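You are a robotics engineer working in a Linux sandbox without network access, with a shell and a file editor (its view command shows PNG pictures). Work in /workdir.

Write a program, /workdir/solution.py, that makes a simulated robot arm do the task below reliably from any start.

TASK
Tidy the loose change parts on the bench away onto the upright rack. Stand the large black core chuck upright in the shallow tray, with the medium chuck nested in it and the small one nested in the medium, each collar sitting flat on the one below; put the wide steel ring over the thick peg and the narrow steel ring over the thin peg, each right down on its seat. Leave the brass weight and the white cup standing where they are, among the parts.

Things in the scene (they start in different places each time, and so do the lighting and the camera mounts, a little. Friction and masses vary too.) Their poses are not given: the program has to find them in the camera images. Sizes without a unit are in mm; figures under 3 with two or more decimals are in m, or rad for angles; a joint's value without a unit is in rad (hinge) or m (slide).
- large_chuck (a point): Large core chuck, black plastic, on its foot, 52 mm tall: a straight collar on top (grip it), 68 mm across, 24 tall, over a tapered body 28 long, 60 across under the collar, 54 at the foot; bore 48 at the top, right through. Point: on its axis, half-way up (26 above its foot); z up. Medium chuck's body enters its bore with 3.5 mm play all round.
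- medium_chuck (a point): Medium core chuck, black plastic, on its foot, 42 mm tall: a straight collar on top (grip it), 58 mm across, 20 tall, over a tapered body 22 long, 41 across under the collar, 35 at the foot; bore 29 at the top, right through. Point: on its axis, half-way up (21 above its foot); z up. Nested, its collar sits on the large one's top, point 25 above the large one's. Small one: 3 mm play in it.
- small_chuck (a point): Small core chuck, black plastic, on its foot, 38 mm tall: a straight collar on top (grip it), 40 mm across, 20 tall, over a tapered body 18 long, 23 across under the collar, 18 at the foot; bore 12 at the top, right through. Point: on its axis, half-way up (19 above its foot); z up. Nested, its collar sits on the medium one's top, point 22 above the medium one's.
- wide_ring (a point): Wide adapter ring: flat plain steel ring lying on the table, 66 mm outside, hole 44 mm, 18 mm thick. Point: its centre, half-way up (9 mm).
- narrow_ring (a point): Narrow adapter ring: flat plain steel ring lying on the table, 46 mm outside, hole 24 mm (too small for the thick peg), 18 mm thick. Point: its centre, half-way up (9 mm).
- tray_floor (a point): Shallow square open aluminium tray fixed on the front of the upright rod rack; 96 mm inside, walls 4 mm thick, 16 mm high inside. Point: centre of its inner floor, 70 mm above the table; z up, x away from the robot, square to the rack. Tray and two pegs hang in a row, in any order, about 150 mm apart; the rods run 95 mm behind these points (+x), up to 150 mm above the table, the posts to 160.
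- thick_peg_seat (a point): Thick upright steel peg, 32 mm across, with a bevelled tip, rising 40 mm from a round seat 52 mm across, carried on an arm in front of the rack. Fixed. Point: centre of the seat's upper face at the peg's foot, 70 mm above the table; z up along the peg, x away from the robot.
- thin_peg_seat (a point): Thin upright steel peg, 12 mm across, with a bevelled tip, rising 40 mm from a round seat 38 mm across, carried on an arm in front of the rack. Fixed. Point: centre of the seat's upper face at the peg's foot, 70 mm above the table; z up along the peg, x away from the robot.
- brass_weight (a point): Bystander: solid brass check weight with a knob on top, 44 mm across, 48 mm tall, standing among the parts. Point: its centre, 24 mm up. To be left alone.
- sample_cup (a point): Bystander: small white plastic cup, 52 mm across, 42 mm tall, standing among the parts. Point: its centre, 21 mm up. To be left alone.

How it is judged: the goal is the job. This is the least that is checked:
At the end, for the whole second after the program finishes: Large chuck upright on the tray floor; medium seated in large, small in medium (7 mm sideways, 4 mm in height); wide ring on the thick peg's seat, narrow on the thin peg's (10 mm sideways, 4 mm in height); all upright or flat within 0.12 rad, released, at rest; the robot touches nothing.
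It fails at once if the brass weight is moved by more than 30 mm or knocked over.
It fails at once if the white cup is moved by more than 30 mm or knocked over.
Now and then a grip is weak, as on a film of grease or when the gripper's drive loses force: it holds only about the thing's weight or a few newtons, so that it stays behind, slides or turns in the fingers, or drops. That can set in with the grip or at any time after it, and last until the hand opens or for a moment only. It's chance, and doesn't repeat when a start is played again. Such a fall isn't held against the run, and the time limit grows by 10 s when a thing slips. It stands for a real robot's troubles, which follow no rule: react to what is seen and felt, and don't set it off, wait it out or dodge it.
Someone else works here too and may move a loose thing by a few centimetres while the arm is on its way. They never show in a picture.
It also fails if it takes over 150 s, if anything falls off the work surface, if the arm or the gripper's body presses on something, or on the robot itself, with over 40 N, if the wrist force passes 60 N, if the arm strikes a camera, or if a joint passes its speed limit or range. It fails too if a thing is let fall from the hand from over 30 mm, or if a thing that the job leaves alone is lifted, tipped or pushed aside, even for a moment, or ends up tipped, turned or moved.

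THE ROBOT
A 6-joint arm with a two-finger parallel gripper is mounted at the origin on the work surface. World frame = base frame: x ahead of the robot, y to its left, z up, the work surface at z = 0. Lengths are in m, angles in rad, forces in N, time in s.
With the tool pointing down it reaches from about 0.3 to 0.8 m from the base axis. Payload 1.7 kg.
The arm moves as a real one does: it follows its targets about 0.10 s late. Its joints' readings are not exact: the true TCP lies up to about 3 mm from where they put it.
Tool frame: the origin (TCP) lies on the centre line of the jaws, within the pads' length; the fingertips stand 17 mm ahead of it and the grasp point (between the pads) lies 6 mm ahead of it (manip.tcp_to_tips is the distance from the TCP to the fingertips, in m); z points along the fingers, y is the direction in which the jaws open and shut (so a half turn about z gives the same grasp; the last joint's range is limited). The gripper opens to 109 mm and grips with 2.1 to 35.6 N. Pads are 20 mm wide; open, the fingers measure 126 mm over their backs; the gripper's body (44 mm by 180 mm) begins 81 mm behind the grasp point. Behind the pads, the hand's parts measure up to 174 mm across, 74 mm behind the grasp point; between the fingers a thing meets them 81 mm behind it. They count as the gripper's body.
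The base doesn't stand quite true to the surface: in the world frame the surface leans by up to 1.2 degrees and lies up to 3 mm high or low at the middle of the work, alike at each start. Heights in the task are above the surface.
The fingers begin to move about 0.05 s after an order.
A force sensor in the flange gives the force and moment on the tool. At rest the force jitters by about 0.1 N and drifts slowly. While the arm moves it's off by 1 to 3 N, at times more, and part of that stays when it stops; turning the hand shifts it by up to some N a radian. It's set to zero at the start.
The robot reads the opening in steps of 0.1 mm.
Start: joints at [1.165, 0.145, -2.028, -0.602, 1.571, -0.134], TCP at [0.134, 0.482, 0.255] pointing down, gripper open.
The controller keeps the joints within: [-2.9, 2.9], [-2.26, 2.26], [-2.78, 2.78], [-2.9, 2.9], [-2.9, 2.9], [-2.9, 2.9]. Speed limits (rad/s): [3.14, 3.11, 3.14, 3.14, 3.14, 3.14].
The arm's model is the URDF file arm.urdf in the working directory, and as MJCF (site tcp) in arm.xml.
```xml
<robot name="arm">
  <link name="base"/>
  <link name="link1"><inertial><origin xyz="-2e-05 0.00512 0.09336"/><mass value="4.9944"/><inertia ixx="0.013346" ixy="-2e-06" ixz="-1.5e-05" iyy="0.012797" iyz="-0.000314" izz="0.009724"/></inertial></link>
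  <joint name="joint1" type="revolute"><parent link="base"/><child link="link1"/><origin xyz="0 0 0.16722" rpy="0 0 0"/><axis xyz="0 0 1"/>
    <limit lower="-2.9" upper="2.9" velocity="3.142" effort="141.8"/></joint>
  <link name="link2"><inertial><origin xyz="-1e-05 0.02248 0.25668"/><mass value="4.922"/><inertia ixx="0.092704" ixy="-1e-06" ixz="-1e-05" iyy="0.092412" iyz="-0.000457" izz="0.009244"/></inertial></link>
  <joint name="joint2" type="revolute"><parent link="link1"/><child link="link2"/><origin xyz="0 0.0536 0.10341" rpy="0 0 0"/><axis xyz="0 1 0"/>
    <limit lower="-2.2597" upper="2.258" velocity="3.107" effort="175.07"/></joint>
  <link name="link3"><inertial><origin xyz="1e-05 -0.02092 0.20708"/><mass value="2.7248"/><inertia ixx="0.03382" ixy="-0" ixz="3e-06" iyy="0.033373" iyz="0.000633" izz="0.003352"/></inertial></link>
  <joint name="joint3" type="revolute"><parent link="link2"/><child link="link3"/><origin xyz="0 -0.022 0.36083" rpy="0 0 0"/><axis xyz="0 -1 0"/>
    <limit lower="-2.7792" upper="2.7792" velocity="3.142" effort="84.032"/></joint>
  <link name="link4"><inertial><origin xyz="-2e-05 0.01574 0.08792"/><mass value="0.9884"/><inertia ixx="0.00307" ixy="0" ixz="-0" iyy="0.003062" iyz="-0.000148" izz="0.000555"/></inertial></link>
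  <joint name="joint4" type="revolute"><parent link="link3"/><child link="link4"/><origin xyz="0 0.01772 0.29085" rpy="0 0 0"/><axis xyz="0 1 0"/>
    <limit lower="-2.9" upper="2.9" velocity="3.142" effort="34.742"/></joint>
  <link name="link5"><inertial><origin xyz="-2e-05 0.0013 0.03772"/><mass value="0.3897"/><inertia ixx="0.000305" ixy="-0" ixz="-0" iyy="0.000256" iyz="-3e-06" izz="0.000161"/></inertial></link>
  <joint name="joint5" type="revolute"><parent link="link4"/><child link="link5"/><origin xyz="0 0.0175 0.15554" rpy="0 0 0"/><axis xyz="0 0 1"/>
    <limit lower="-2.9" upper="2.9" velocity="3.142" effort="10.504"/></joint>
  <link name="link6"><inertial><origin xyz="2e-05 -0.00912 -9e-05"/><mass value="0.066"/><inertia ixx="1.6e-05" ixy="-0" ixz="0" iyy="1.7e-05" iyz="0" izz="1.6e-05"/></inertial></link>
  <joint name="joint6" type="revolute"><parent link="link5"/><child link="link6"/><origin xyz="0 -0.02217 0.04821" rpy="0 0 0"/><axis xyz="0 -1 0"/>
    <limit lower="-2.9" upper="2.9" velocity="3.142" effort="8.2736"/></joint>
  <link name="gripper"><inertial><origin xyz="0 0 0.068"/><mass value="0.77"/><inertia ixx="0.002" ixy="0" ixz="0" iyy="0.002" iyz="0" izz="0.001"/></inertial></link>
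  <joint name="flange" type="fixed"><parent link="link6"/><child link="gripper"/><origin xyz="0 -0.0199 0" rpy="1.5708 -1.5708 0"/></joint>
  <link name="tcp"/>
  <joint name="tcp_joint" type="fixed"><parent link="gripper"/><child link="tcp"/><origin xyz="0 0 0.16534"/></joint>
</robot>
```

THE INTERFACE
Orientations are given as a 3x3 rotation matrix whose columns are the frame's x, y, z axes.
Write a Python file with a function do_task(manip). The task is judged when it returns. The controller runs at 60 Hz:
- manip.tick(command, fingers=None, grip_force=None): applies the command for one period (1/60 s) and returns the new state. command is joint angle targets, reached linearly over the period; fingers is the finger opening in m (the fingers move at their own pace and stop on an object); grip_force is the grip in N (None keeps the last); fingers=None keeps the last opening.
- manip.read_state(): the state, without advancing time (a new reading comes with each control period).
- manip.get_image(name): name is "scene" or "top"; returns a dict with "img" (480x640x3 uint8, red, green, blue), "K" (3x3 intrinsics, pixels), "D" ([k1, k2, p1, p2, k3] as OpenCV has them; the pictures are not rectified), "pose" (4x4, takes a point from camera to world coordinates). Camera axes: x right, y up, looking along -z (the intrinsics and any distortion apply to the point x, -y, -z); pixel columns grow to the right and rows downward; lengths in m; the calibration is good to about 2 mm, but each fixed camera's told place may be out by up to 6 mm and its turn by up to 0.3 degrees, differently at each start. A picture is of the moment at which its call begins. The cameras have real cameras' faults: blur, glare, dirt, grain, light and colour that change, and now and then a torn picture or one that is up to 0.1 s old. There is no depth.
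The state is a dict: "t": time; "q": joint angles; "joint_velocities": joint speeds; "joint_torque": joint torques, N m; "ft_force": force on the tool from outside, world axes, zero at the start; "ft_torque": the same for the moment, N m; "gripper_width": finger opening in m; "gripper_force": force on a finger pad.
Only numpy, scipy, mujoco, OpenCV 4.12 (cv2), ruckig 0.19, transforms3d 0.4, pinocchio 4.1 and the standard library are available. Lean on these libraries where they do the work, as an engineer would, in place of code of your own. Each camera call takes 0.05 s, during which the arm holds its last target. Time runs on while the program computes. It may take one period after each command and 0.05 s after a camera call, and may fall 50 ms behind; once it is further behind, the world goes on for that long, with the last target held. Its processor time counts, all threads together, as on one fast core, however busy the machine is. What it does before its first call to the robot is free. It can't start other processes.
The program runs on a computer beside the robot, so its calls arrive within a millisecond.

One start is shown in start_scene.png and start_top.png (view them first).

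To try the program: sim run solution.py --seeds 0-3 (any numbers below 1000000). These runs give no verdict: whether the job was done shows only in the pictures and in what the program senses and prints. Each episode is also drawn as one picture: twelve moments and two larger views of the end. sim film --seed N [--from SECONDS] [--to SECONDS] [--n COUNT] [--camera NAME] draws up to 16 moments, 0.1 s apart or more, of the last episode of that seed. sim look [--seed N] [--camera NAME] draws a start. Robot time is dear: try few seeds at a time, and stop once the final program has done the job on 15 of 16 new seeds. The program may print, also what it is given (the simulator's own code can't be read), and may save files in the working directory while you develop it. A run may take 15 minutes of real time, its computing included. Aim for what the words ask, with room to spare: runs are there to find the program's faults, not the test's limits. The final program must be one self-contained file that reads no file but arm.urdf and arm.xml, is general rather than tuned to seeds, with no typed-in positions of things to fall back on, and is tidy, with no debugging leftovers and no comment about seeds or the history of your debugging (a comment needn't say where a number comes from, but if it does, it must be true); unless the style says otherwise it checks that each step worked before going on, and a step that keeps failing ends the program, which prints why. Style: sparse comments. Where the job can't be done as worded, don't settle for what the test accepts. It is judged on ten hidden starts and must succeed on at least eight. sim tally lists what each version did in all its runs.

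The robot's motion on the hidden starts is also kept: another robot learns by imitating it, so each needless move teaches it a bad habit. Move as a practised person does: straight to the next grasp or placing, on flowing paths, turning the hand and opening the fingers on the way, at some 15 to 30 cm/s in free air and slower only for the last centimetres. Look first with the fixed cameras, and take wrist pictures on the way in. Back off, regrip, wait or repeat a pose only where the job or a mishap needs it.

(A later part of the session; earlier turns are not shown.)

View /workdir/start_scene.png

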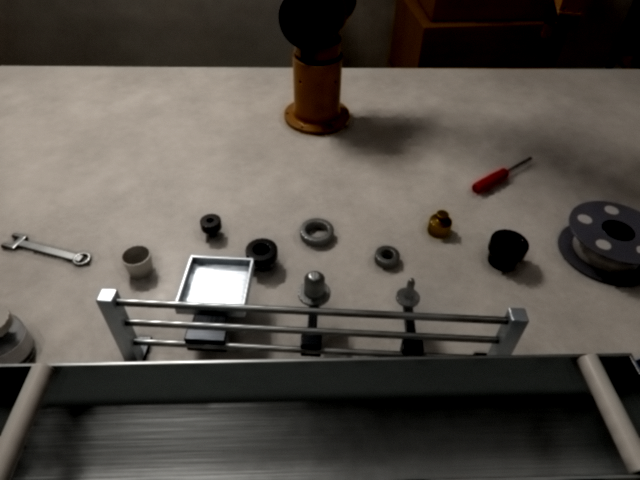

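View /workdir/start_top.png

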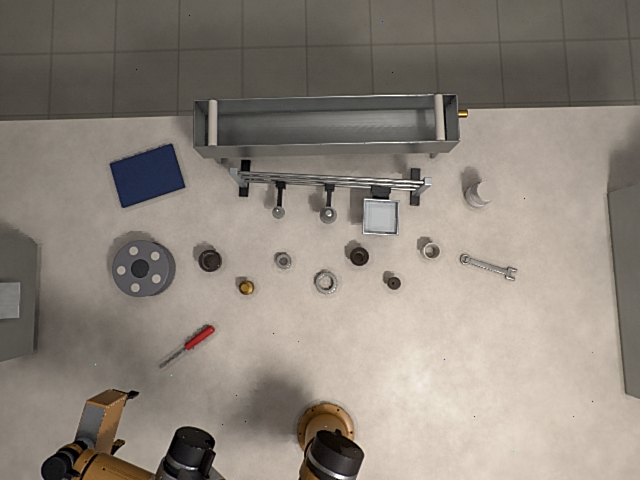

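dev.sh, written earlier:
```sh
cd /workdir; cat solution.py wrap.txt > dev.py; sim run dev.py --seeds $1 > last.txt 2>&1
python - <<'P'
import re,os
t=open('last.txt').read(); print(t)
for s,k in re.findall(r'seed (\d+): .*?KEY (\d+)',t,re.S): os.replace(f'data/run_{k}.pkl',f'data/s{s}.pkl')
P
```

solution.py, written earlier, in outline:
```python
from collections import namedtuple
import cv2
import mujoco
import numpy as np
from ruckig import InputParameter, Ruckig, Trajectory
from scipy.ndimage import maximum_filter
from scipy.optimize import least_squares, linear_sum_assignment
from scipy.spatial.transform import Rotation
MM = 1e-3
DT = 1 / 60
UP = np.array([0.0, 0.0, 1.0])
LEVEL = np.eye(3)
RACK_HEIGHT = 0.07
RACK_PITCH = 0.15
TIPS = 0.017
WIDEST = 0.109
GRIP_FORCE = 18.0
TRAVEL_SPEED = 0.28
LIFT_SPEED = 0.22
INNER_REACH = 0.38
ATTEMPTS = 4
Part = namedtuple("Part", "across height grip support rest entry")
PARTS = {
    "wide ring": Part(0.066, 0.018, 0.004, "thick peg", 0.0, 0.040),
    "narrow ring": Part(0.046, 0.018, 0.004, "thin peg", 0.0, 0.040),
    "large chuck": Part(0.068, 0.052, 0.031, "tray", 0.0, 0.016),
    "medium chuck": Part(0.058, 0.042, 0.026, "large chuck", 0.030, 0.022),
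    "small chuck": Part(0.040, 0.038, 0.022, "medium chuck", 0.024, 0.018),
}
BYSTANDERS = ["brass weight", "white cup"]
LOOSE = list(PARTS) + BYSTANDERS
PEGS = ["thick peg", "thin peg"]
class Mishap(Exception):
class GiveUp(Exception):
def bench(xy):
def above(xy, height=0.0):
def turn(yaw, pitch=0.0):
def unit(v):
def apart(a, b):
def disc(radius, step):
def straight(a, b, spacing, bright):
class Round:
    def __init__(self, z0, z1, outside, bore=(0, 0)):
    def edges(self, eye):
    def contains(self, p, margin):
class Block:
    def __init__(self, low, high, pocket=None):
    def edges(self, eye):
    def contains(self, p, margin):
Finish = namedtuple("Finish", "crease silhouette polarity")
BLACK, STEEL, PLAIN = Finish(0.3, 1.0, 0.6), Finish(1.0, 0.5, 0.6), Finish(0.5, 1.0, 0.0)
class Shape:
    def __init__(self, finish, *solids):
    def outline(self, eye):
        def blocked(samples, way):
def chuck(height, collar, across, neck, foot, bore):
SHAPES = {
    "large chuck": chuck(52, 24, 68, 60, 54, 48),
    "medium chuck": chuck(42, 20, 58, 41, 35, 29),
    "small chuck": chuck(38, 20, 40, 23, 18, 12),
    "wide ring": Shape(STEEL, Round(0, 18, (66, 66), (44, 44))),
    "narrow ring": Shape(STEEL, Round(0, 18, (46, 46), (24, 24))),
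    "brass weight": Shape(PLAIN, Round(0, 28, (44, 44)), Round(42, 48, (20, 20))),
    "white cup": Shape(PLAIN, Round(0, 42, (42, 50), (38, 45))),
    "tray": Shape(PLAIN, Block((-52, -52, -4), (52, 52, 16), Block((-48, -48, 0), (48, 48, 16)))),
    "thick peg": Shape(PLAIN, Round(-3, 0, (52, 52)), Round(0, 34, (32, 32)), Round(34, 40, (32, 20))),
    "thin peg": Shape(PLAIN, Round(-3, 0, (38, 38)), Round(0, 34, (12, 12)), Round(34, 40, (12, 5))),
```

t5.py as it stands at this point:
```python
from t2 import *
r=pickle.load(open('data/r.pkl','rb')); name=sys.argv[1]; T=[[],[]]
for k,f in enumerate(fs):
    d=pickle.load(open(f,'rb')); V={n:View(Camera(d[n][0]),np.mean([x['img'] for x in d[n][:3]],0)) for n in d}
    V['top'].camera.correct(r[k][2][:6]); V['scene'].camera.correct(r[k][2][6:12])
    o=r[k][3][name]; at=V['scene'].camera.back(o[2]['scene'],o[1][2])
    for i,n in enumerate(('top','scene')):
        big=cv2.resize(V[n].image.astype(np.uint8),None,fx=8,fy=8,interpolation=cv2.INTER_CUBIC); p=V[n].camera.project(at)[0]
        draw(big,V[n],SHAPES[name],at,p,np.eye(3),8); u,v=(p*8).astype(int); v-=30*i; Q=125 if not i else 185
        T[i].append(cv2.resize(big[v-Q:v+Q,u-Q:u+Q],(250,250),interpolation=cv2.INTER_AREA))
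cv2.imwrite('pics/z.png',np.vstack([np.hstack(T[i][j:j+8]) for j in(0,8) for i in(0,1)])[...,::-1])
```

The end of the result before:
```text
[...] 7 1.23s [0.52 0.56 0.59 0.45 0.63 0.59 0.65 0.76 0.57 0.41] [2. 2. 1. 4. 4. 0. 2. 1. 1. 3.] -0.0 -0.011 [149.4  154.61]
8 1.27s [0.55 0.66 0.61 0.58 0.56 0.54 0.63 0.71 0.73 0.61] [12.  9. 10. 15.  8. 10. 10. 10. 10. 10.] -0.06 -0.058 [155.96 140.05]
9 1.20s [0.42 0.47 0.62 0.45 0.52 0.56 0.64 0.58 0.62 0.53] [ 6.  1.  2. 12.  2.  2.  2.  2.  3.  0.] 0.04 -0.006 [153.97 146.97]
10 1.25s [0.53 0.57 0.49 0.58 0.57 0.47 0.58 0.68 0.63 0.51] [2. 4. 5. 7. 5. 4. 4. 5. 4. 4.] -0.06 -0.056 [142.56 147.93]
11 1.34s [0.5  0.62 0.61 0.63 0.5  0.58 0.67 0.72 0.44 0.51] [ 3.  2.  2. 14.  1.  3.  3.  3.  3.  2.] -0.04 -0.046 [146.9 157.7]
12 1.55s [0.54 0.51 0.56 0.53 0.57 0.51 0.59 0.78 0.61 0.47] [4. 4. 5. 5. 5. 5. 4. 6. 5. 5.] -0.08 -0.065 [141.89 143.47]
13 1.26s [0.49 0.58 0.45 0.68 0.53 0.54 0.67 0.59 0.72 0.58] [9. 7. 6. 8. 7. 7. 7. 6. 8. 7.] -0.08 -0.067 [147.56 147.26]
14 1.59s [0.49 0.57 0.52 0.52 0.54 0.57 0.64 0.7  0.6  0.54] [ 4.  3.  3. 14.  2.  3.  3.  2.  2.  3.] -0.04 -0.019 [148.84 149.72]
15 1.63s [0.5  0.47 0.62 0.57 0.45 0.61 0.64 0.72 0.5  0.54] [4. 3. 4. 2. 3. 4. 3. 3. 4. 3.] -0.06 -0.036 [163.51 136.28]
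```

```bash
cd /workdir; bash dev.sh 0-1
```

```text
seed 0: ran (32.7 s, 0.72 s of it while the program computed)
  peaks (forces smoothed over 0.04 s; joint_speed as a share of its limit): {'wrist_N': 3.59, 'joint_speed': 0.38}
  printed:
    0.00 #5 survey {'tray': (0.52, [0.6546, 0.0028, 0.0663]), 'thick peg': (0.52, [0.6547, 0.1571, 0.0675]), 'thin peg': (0.59, [0.6531, -0.154, 0.0651]), 'wide ring': (0.6, [0.527, 0.3239, -0.0003]), 'narrow ring': (0.55, [0.5323, -0.1091, -0.0037]), 'large chuck': (0.58, [0.4457, 0.2325, -0.0004]), 'medium chuck': (0.65, [0.5243, 0.1222, -0.0018]), 'small chuck': (0.8, [0.5254, -0.3353, -0.0054]), 'brass weight': (0.59, [0.4463, -0.0148, -0.0023]), 'white cup': (0.54, [0.4273, -0.2342, -0.0039])}
    3.18 #6 recheck wide ring 0.575 [ 0.4 -0.4 -0. ]
    4.10 #6 gripped wide ring 0.0661 [  0.5   0.1 -19.7]
    4.10 #7 after grip 0.445 [  2.5   2.9 -19.7]
    5.58 #8 hover 0.5297 [-2.8 -1.2  0. ] [-1.4 -0.1 -1.4]
    7.03 #8 touch True 0.0001 0.0661
    7.20 #9 released 0.3702 [0.4 0.4 0. ] [0.9 0.4 0. ]
    8.95 #10 recheck wide narrow ring 0.4469 0.4469 [ 2.  -0.8 -0. ]
    8.95 #10 recheck narrow ring 0.4469 [ 2.  -0.8 -0. ]
    9.87 #10 gripped narrow ring 0.0456 [  0.8  -0.3 -19.6]
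    9.87 #11 after grip 0.2708 [  2.8   0.5 -19.6]
    11.22 #12 hover 0.3454 [-0.8  0.4  0. ] [-0.4  0.1  1.1]
    12.68 #12 touch True -0.0001 0.0456
    12.87 #13 released 0.3875 [ 0.8 -0.4 -0. ] [ 1.3 -0.4 -0. ]
    15.15 #14 recheck large chuck 0.6397 [-0.8  0.   0. ]
    16.15 #14 gripped large chuck 0.0681 [  1.1   0.4 -46.5]
    16.15 #15 after grip 0.4402 [ -0.1   1.6 -46.5]
    18.00 #16 hover 0.3493 [-0.4 -0.8 -0. ] [-1.6  1.8 -0.6]
    19.05 #16 touch True 0.0 0.0681
    19.22 #17 released 0.3494 [ 2.4 -0.8 -0. ] [ 2.9 -1.1 -0. ]
    20.62 #18 recheck medium chuck 0.7287 [-0.4  0.   0. ]
    21.55 #18 gripped medium chuck 0.0579 [  1.3   0.1 -41.3]
    21.55 #19 after grip 0.4694 [  1.3   0.5 -41.3]
    23.02 #20 hover 0.3014 [ 0.4 -0.4 -0. ] [-1.6  1.9 -0.4]
    24.17 #20 touch True -0.0001 0.0578
    24.35 #21 released 0.3804 [ 0.8  0.  -0. ] [ 1.1  0.1 -0. ]
    26.42 #22 recheck small chuck 0.7242 [0. 0. 0.]
    27.35 #22 gripped small chuck 0.0399 [  0.3  -0.2 -37.8]
    27.35 #23 after grip 0.451 [  0.3   0.6 -37.8]
    29.37 #24 hover 0.2803 [ 0.8 -0.8 -0. ] [-0.3 -0.1  0.1]
    30.43 #24 touch True 0.0001 0.0399
    30.62 #25 released 0.3418 [-0.4  0.4  0. ] [-0.1  0.4  0. ]
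    KEY 453294
seed 1: ran (32.67 s, 1.31 s of it while the program computed)
  peaks (forces smoothed over 0.04 s; joint_speed as a share of its limit): {'wrist_N': 10.22, 'joint_speed': 0.33}
  printed:
    0.00 #5 survey {'tray': (0.46, [0.6372, 0.0117, 0.0665]), 'thick peg': (0.59, [0.6328, 0.151, 0.0676]), 'thin peg': (0.63, [0.6389, -0.1362, 0.0654]), 'wide ring': (0.56, [0.5342, -0.3217, -0.0053]), 'narrow ring': (0.51, [0.5227, 0.0971, -0.002]), 'large chuck': (0.61, [0.5221, 0.3436, -0.0001]), 'medium chuck': (0.62, [0.4438, -0.2259, -0.004]), 'small chuck': (0.73, [0.5137, -0.1126, -0.0036]), 'brass weight': (0.66, [0.4332, 0.0086, -0.0021]), 'white cup': (0.46, [0.4357, 0.2179, -0.0004])}
    4.19 #6 recheck narrow ring 0.7788 [ 0.4 -0.8 -0. ]
    5.11 #6 gripped narrow ring 0.0449 [  0.6  -0.1 -19.7]
    5.11 #7 after grip 0.6621 [  1.4   2.3 -19.7]
    6.91 #8 hover 0.4159 [0.  1.2 0. ] [-1.2  0.6 -0.4]
    8.38 #8 touch True -0.0001 0.0449
    8.56 #9 released 0.4502 [ 0.4 -0.8 -0. ] [ 0.9 -1.  -0. ]
    10.06 #10 recheck wide ring 0.479 [ 1.6  0.  -0. ]
    10.99 #10 gripped wide ring 0.0642 [  0.4  -0.3 -19.7]
    10.99 #11 after grip 0.2861 [  5.2   1.7 -19.7]
    13.44 #12 hover 0.7297 [-3.2  2.4  0. ] [-1.4 -0.2 -1.3]
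    14.91 #12 touch True 0.0001 0.0642
    15.09 #13 released 0.6249 [0.  0.4 0. ] [0.7 0.6 0. ]
    16.61 #14 recheck large chuck 0.7329 [0.  0.4 0. ]
    17.61 #14 gripped large chuck 0.0667 [  0.8   0.4 -46.5]
    17.61 #15 after grip 0.5006 [  0.4   0.4 -46.5]
    19.59 #16 hover 0.4605 [1.6 2.4 0. ] [-0.9  1.2 -1.2]
    20.64 #16 touch True 0.0002 0.0661
    20.82 #17 released 0.5556 [ 0.4 -0.4 -0. ] [ 1.1 -0.6 -0. ]
    22.73 #18 recheck medium chuck 0.6581 [0. 0. 0.]
    23.66 #18 gripped medium chuck 0.0585 [  1.4  -1.  -41.2]
    23.66 #19 after grip 0.4404 [  1.8   2.2 -41.1]
    25.48 #20 hover 0.2502 [-0.4 -0.4 -0. ] [-1.3  0.2 -0.3]
    26.81 #20 touch True -0.0024 0.0565
    26.99 #21 released 0.342 [-2.   4.8  0.1] [-1.6  4.8  0.1]
    28.34 #22 recheck small chuck 0.7461 [0. 0. 0.]
    29.27 #22 gripped small chuck 0.0393 [  1.8  -0.7 -37. ]
    29.27 #23 after grip 0.4097 [  1.8   2.5 -37. ]
    30.77 #24 hover 0.2812 [-1.6 -0.   0. ] [-0.8 -1.6 -0. ]
    31.27 #24 touch True 0.0162 0.0392
    Stopped: the small chuck caught on the medium chuck
    KEY 435873
seed 0 drawn, picture: /workdir/pics/film_19_0.png
seed 1 drawn, picture: /workdir/pics/film_19_1.png
2 run
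```

View /workdir/pics/film_19_1.png

```bash
cd /workdir; cat > show.py <<'E'
import pickle,sys,cv2,numpy as np
import solution as S
class F:
    def read_state(s): return dict(q=np.zeros(6),ft_force=np.zeros(3))
A=S.Arm(F())
def load(s): return pickle.load(open(f'data/s{s}.pkl','rb'))
def cam(d,n):
    c=S.Camera([p[2] for p in d['pics'] if p[0]==n][0]); c.eye,c.axes=d['cams'][n]; return c
def crops(d,idx,R=60,Z=400):
    T=[]
    for i in idx:
        n,st,sh=d['pics'][i]; p=A.forward(st['q'])[0]; u,v=cam(d,n).project(p-[0,0,.025])[0]
        im=cv2.resize(cv2.getRectSubPix(sh['img'],(2*R,2*R),(u,v)),(Z,Z),interpolation=cv2.INTER_CUBIC); im=(255*(im/255)**.7).astype(np.uint8)
        cv2.putText(im,'#%d %.2f'%(i,st['t']),(5,20),0,.6,(255,0,0),2); T.append(im)
    while len(T)%5: T.append(T[0]*0)
    return np.vstack([np.hstack(T[i:i+5]) for i in range(0,len(T),5)])
def trace(d,a,b,k=3):
    np.set_printoptions(precision=2,suppress=True,linewidth=200)
    for r in d['log'][(d['log'][:,0]>a)&(d['log'][:,0]<b)][::k]: print('%.2f'%r[0],(A.forward(r[7:13])[0]*1000).round(1),r[13:16].round(1),r[16:19],'w %.1f f %.1f'%(r[19]*1000,r[20]))
if __name__=='__main__':
    d=load(sys.argv[1]); a,b=(int(sys.argv[2]),int(sys.argv[3])) if len(sys.argv)>2 else (6,len(d['pics'])-1)
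    cv2.imwrite('pics/z.png',crops(d,range(a,b),int(sys.argv[4]) if len(sys.argv)>4 else 60)[...,::-1])
E
python show.py 1; python -c "
from show import *
d=load(1); trace(d,23.2,27,4)"
```

View /workdir/pics/z.png

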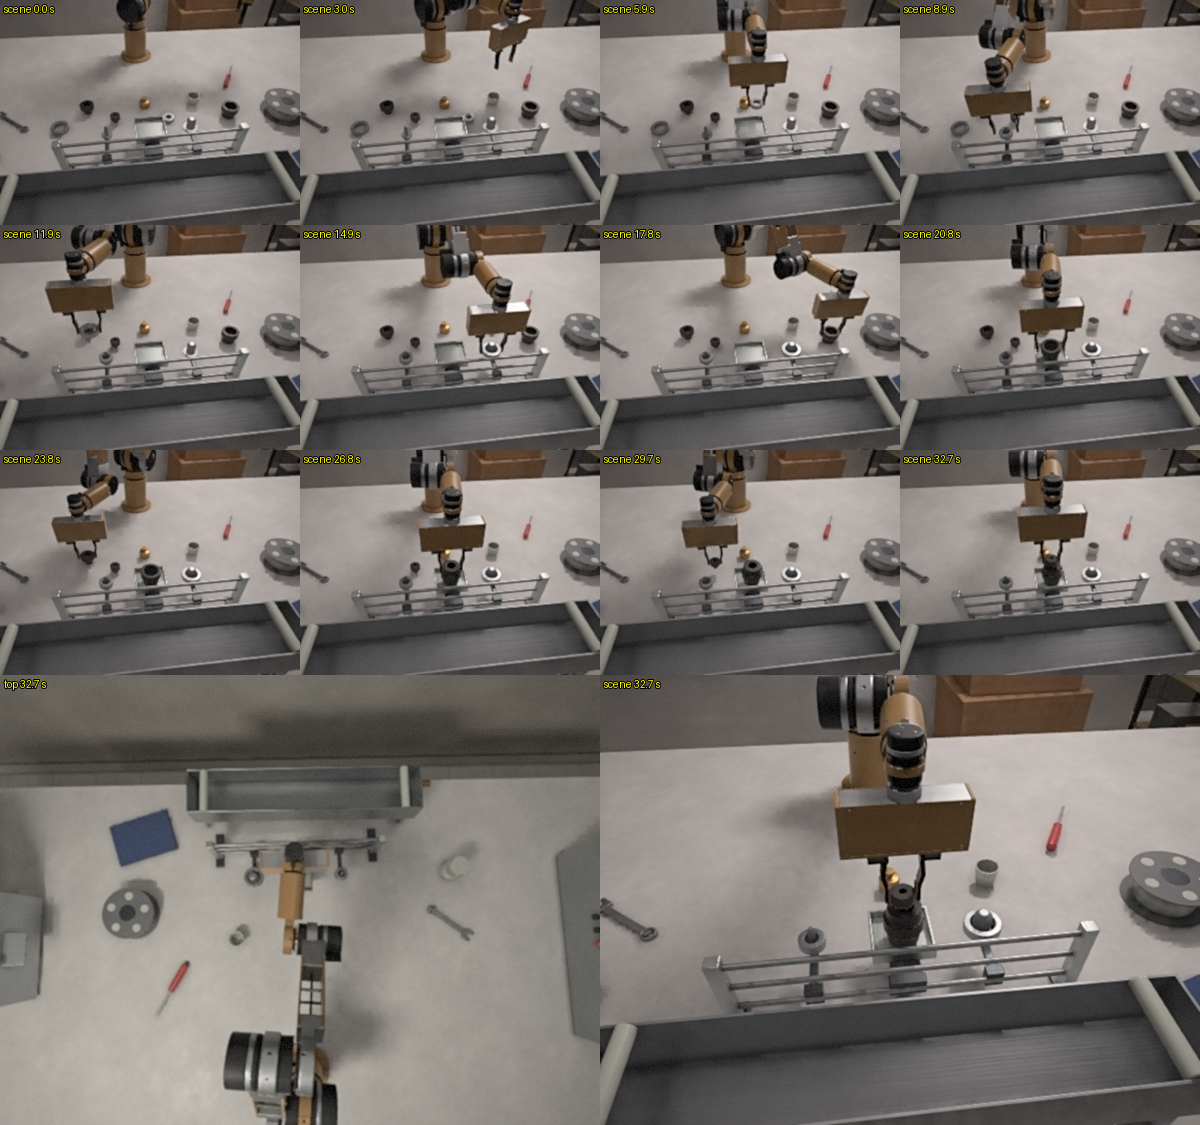

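```text
23.21 [ 443.2 -226.4   47.2] [-2.8  0.1  0. ] [-0.    0.01 -0.01] w 94.0 f 0.0
23.27 [ 442.4 -225.8   41.3] [-3.8  0.4  0.3] [-0.01  0.01 -0.01] w 94.0 f 0.0
23.34 [ 441.7 -225.4   37.6] [-4.3  0.1 -0.4] [ 0.    0.02 -0.01] w 94.0 f 0.0
23.41 [ 441.8 -225.2   36.8] [-3.5  0.  -0.1] [-0.    0.03 -0.01] w 92.3 f 0.0
23.48 [ 442.2 -225.2   37.1] [-3.3  0.3  0.3] [ 0.   -0.   -0.01] w 84.3 f 0.0
23.54 [ 442.3 -225.1   37.2] [-3.5  0.5  0.4] [-0.01  0.01 -0.01] w 74.4 f 0.0
23.61 [ 442.3 -225.    37.2] [-3.1 -0.2  0.1] [-0.21 -0.01 -0.01] w 64.1 f 0.7
23.73 [ 442.4 -225.    37.2] [-3.5  0.2  0.1] [-0.04  0.02 -0.01] w 58.5 f 18.0
23.79 [ 442.5 -225.    37.2] [-3.4  0.3 -0.6] [-0.01  0.02 -0.02] w 58.4 f 18.0
23.86 [ 443.  -225.3   38.3] [-4.   0.4 -1. ] [ 0.    0.03 -0.03] w 58.4 f 13.4
23.93 [ 443.9 -225.6   41.6] [-3.4 -0.2 -1. ] [-0.04  0.02 -0.01] w 56.5 f 11.6
23.99 [ 444.6 -223.8   47. ] [-3.7  0.7 -1.8] [-0.04  0.07 -0.01] w 56.5 f 11.6
24.06 [ 447.8 -219.9   56.9] [-4.2 -0.1 -2.1] [-0.06  0.08 -0.01] w 56.5 f 11.6
24.12 [ 454.2 -213.    70.6] [-4.4 -1.1 -0.9] [-0.05  0.07 -0.02] w 56.5 f 11.6
24.19 [ 463.6 -202.9   86. ] [-3.9 -0.8  0.1] [-0.04  0.06 -0.01] w 56.5 f 11.6
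24.26 [ 474.9 -190.   101.6] [-3.3 -0.4  0.3] [-0.02  0.03 -0.02] w 56.5 f 11.6
24.32 [ 486.8 -175.7  116.6] [-3.  -1.1 -0.5] [-0.    0.02 -0.02] w 56.5 f 11.6
24.39 [ 498.7 -161.1  131.1] [-4.1 -0.8 -1.2] [ 0.01  0.03 -0.01] w 56.5 f 11.6
24.46 [ 510.4 -146.5  145.5] [-3.2 -0.3 -0.3] [ 0.    0.03 -0.01] w 56.5 f 11.6
24.52 [ 522.4 -132.1  159.5] [-2.8  0.  -1.3] [-0.    0.04 -0.02] w 56.5 f 11.6
24.59 [ 534.6 -117.9  171.5] [-4.2 -0.4 -0.1] [-0.    0.03 -0.01] w 56.5 f 11.6
24.66 [ 546.6 -103.5  179.9] [-4.2  0.7 -1.3] [ 0.    0.05 -0.01] w 56.5 f 11.6
24.73 [558.6 -89.2 185.5] [-2.7  0.3  0.2] [ 0.    0.02 -0.02] w 56.5 f 11.6
24.79 [570.2 -74.7 187.1] [-2.9  0.  -0.7] [ 0.01  0.02 -0.01] w 56.5 f 11.6
24.86 [581.5 -60.2 186.4] [-3.2 -0.2 -0.2] [ 0.    0.03 -0.02] w 56.5 f 11.6
24.93 [592.9 -45.8 185.5] [-3.4 -0.  -1.2] [-0.    0.04 -0.02] w 56.5 f 11.6
24.99 [604.4 -31.4 185.2] [-2.5  0.1 -1.6] [ 0.02  0.02 -0.02] w 56.5 f 11.6
25.06 [615.5 -17.8 185.1] [-3.4  0.7 -0.9] [ 0.04  0.   -0.02] w 56.5 f 11.6
25.12 [624.8  -6.2 184.8] [-2.7  0.7 -0.2] [ 0.05 -0.02 -0.02] w 56.5 f 11.6
25.19 [631.7   2.3 183.7] [-2.7  0.5 -0.3] [ 0.07 -0.02 -0.01] w 56.5 f 11.6
25.26 [635.4   7.3 180.5] [-2.6  0.6  0.2] [ 0.05 -0.03 -0.01] w 56.5 f 11.6
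25.32 [635.5   9.2 174.8] [-2.8  0.4 -0.3] [ 0.04  0.01 -0.02] w 56.5 f 11.6
25.39 [634.9   9.4 170.7] [-4.2  0.1 -0.8] [ 0.01  0.01 -0.02] w 56.5 f 11.6
25.46 [634.7   9.4 169.4] [-3.5 -0.  -0.7] [-0.01  0.02 -0.02] w 56.5 f 11.6
25.57 [635.3   9.4 170. ] [-3.4  0.2 -0.4] [-0.    0.02 -0.  ] w 56.5 f 11.6
25.64 [635.5   9.3 170.2] [-3.3  0.  -0.5] [-0.01  0.03 -0.02] w 56.5 f 11.6
25.71 [636.    9.3 169.9] [-2.9  0.4 -0.4] [-0.01  0.02 -0.01] w 56.5 f 11.6
25.77 [636.9   9.2 168.7] [-3.7  0.5  0.1] [-0.01  0.02 -0.01] w 56.5 f 11.6
25.84 [638.1   9.1 166.2] [-3.   0.4 -0.4] [-0.    0.02 -0.01] w 56.5 f 11.6
25.91 [638.5   9.1 162.1] [-3.1  0.6 -0.5] [ 0.01  0.01 -0.  ] w 56.5 f 11.6
25.98 [637.8   9.1 156.9] [-3.4  0.3 -0.9] [-0.01  0.02 -0.01] w 56.5 f 11.6
26.04 [637.2   9.2 152. ] [-3.3 -0.  -0.4] [-0.    0.02 -0.02] w 56.5 f 11.6
26.11 [636.9   9.2 147.7] [-3.3  0.2 -0.7] [ 0.01  0.03 -0.01] w 56.5 f 11.6
26.18 [636.6   9.2 144. ] [-3.1  0.5 -1. ] [ 0.01  0.01 -0.  ] w 56.5 f 11.6
26.24 [636.3   9.3 141.4] [-2.9  0.1 -0.9] [ 0.01  0.02 -0.01] w 56.5 f 11.6
26.31 [636.3   9.3 140.2] [-3.  -0.2 -0.7] [-0.    0.01 -0.02] w 56.5 f 11.6
26.38 [636.6   9.2 140. ] [-3.6  0.2  0.2] [ 0.03  0.07 -0.01] w 56.5 f 11.6
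26.44 [636.9   9.2 139.9] [-3.9 -0.1  1. ] [0.04 0.09 0.  ] w 56.5 f 11.6
26.51 [637.    9.2 139.4] [-3.9 -0.   1.2] [ 0.01  0.05 -0.01] w 56.5 f 11.6
26.57 [637.    9.4 138.6] [-3.5 -0.6  1.3] [-0.05 -0.01 -0.01] w 56.5 f 11.6
26.64 [636.8   9.5 137.5] [-3.4 -0.5  1.7] [-0.1   0.   -0.01] w 56.5 f 11.6
26.71 [636.7   9.6 136.4] [-3.8 -0.5  1.7] [-0.08 -0.   -0.02] w 56.5 f 11.6
26.77 [636.6   9.6 135.4] [-3.7 -0.9  2.1] [-0.07  0.01 -0.  ] w 56.5 f 12.0
26.84 [637.    9.7 135.3] [-4.1  0.   5.7] [0.14 0.1  0.01] w 56.5 f 12.0
26.91 [637.    9.6 135.3] [-3.3 -2.   4.5] [-0.35 -0.   -0.02] w 59.9 f 2.1
26.98 [636.9   9.7 135.1] [-3.5  0.3 -0. ] [ 0.02  0.02 -0.01] w 68.6 f 0.0
```

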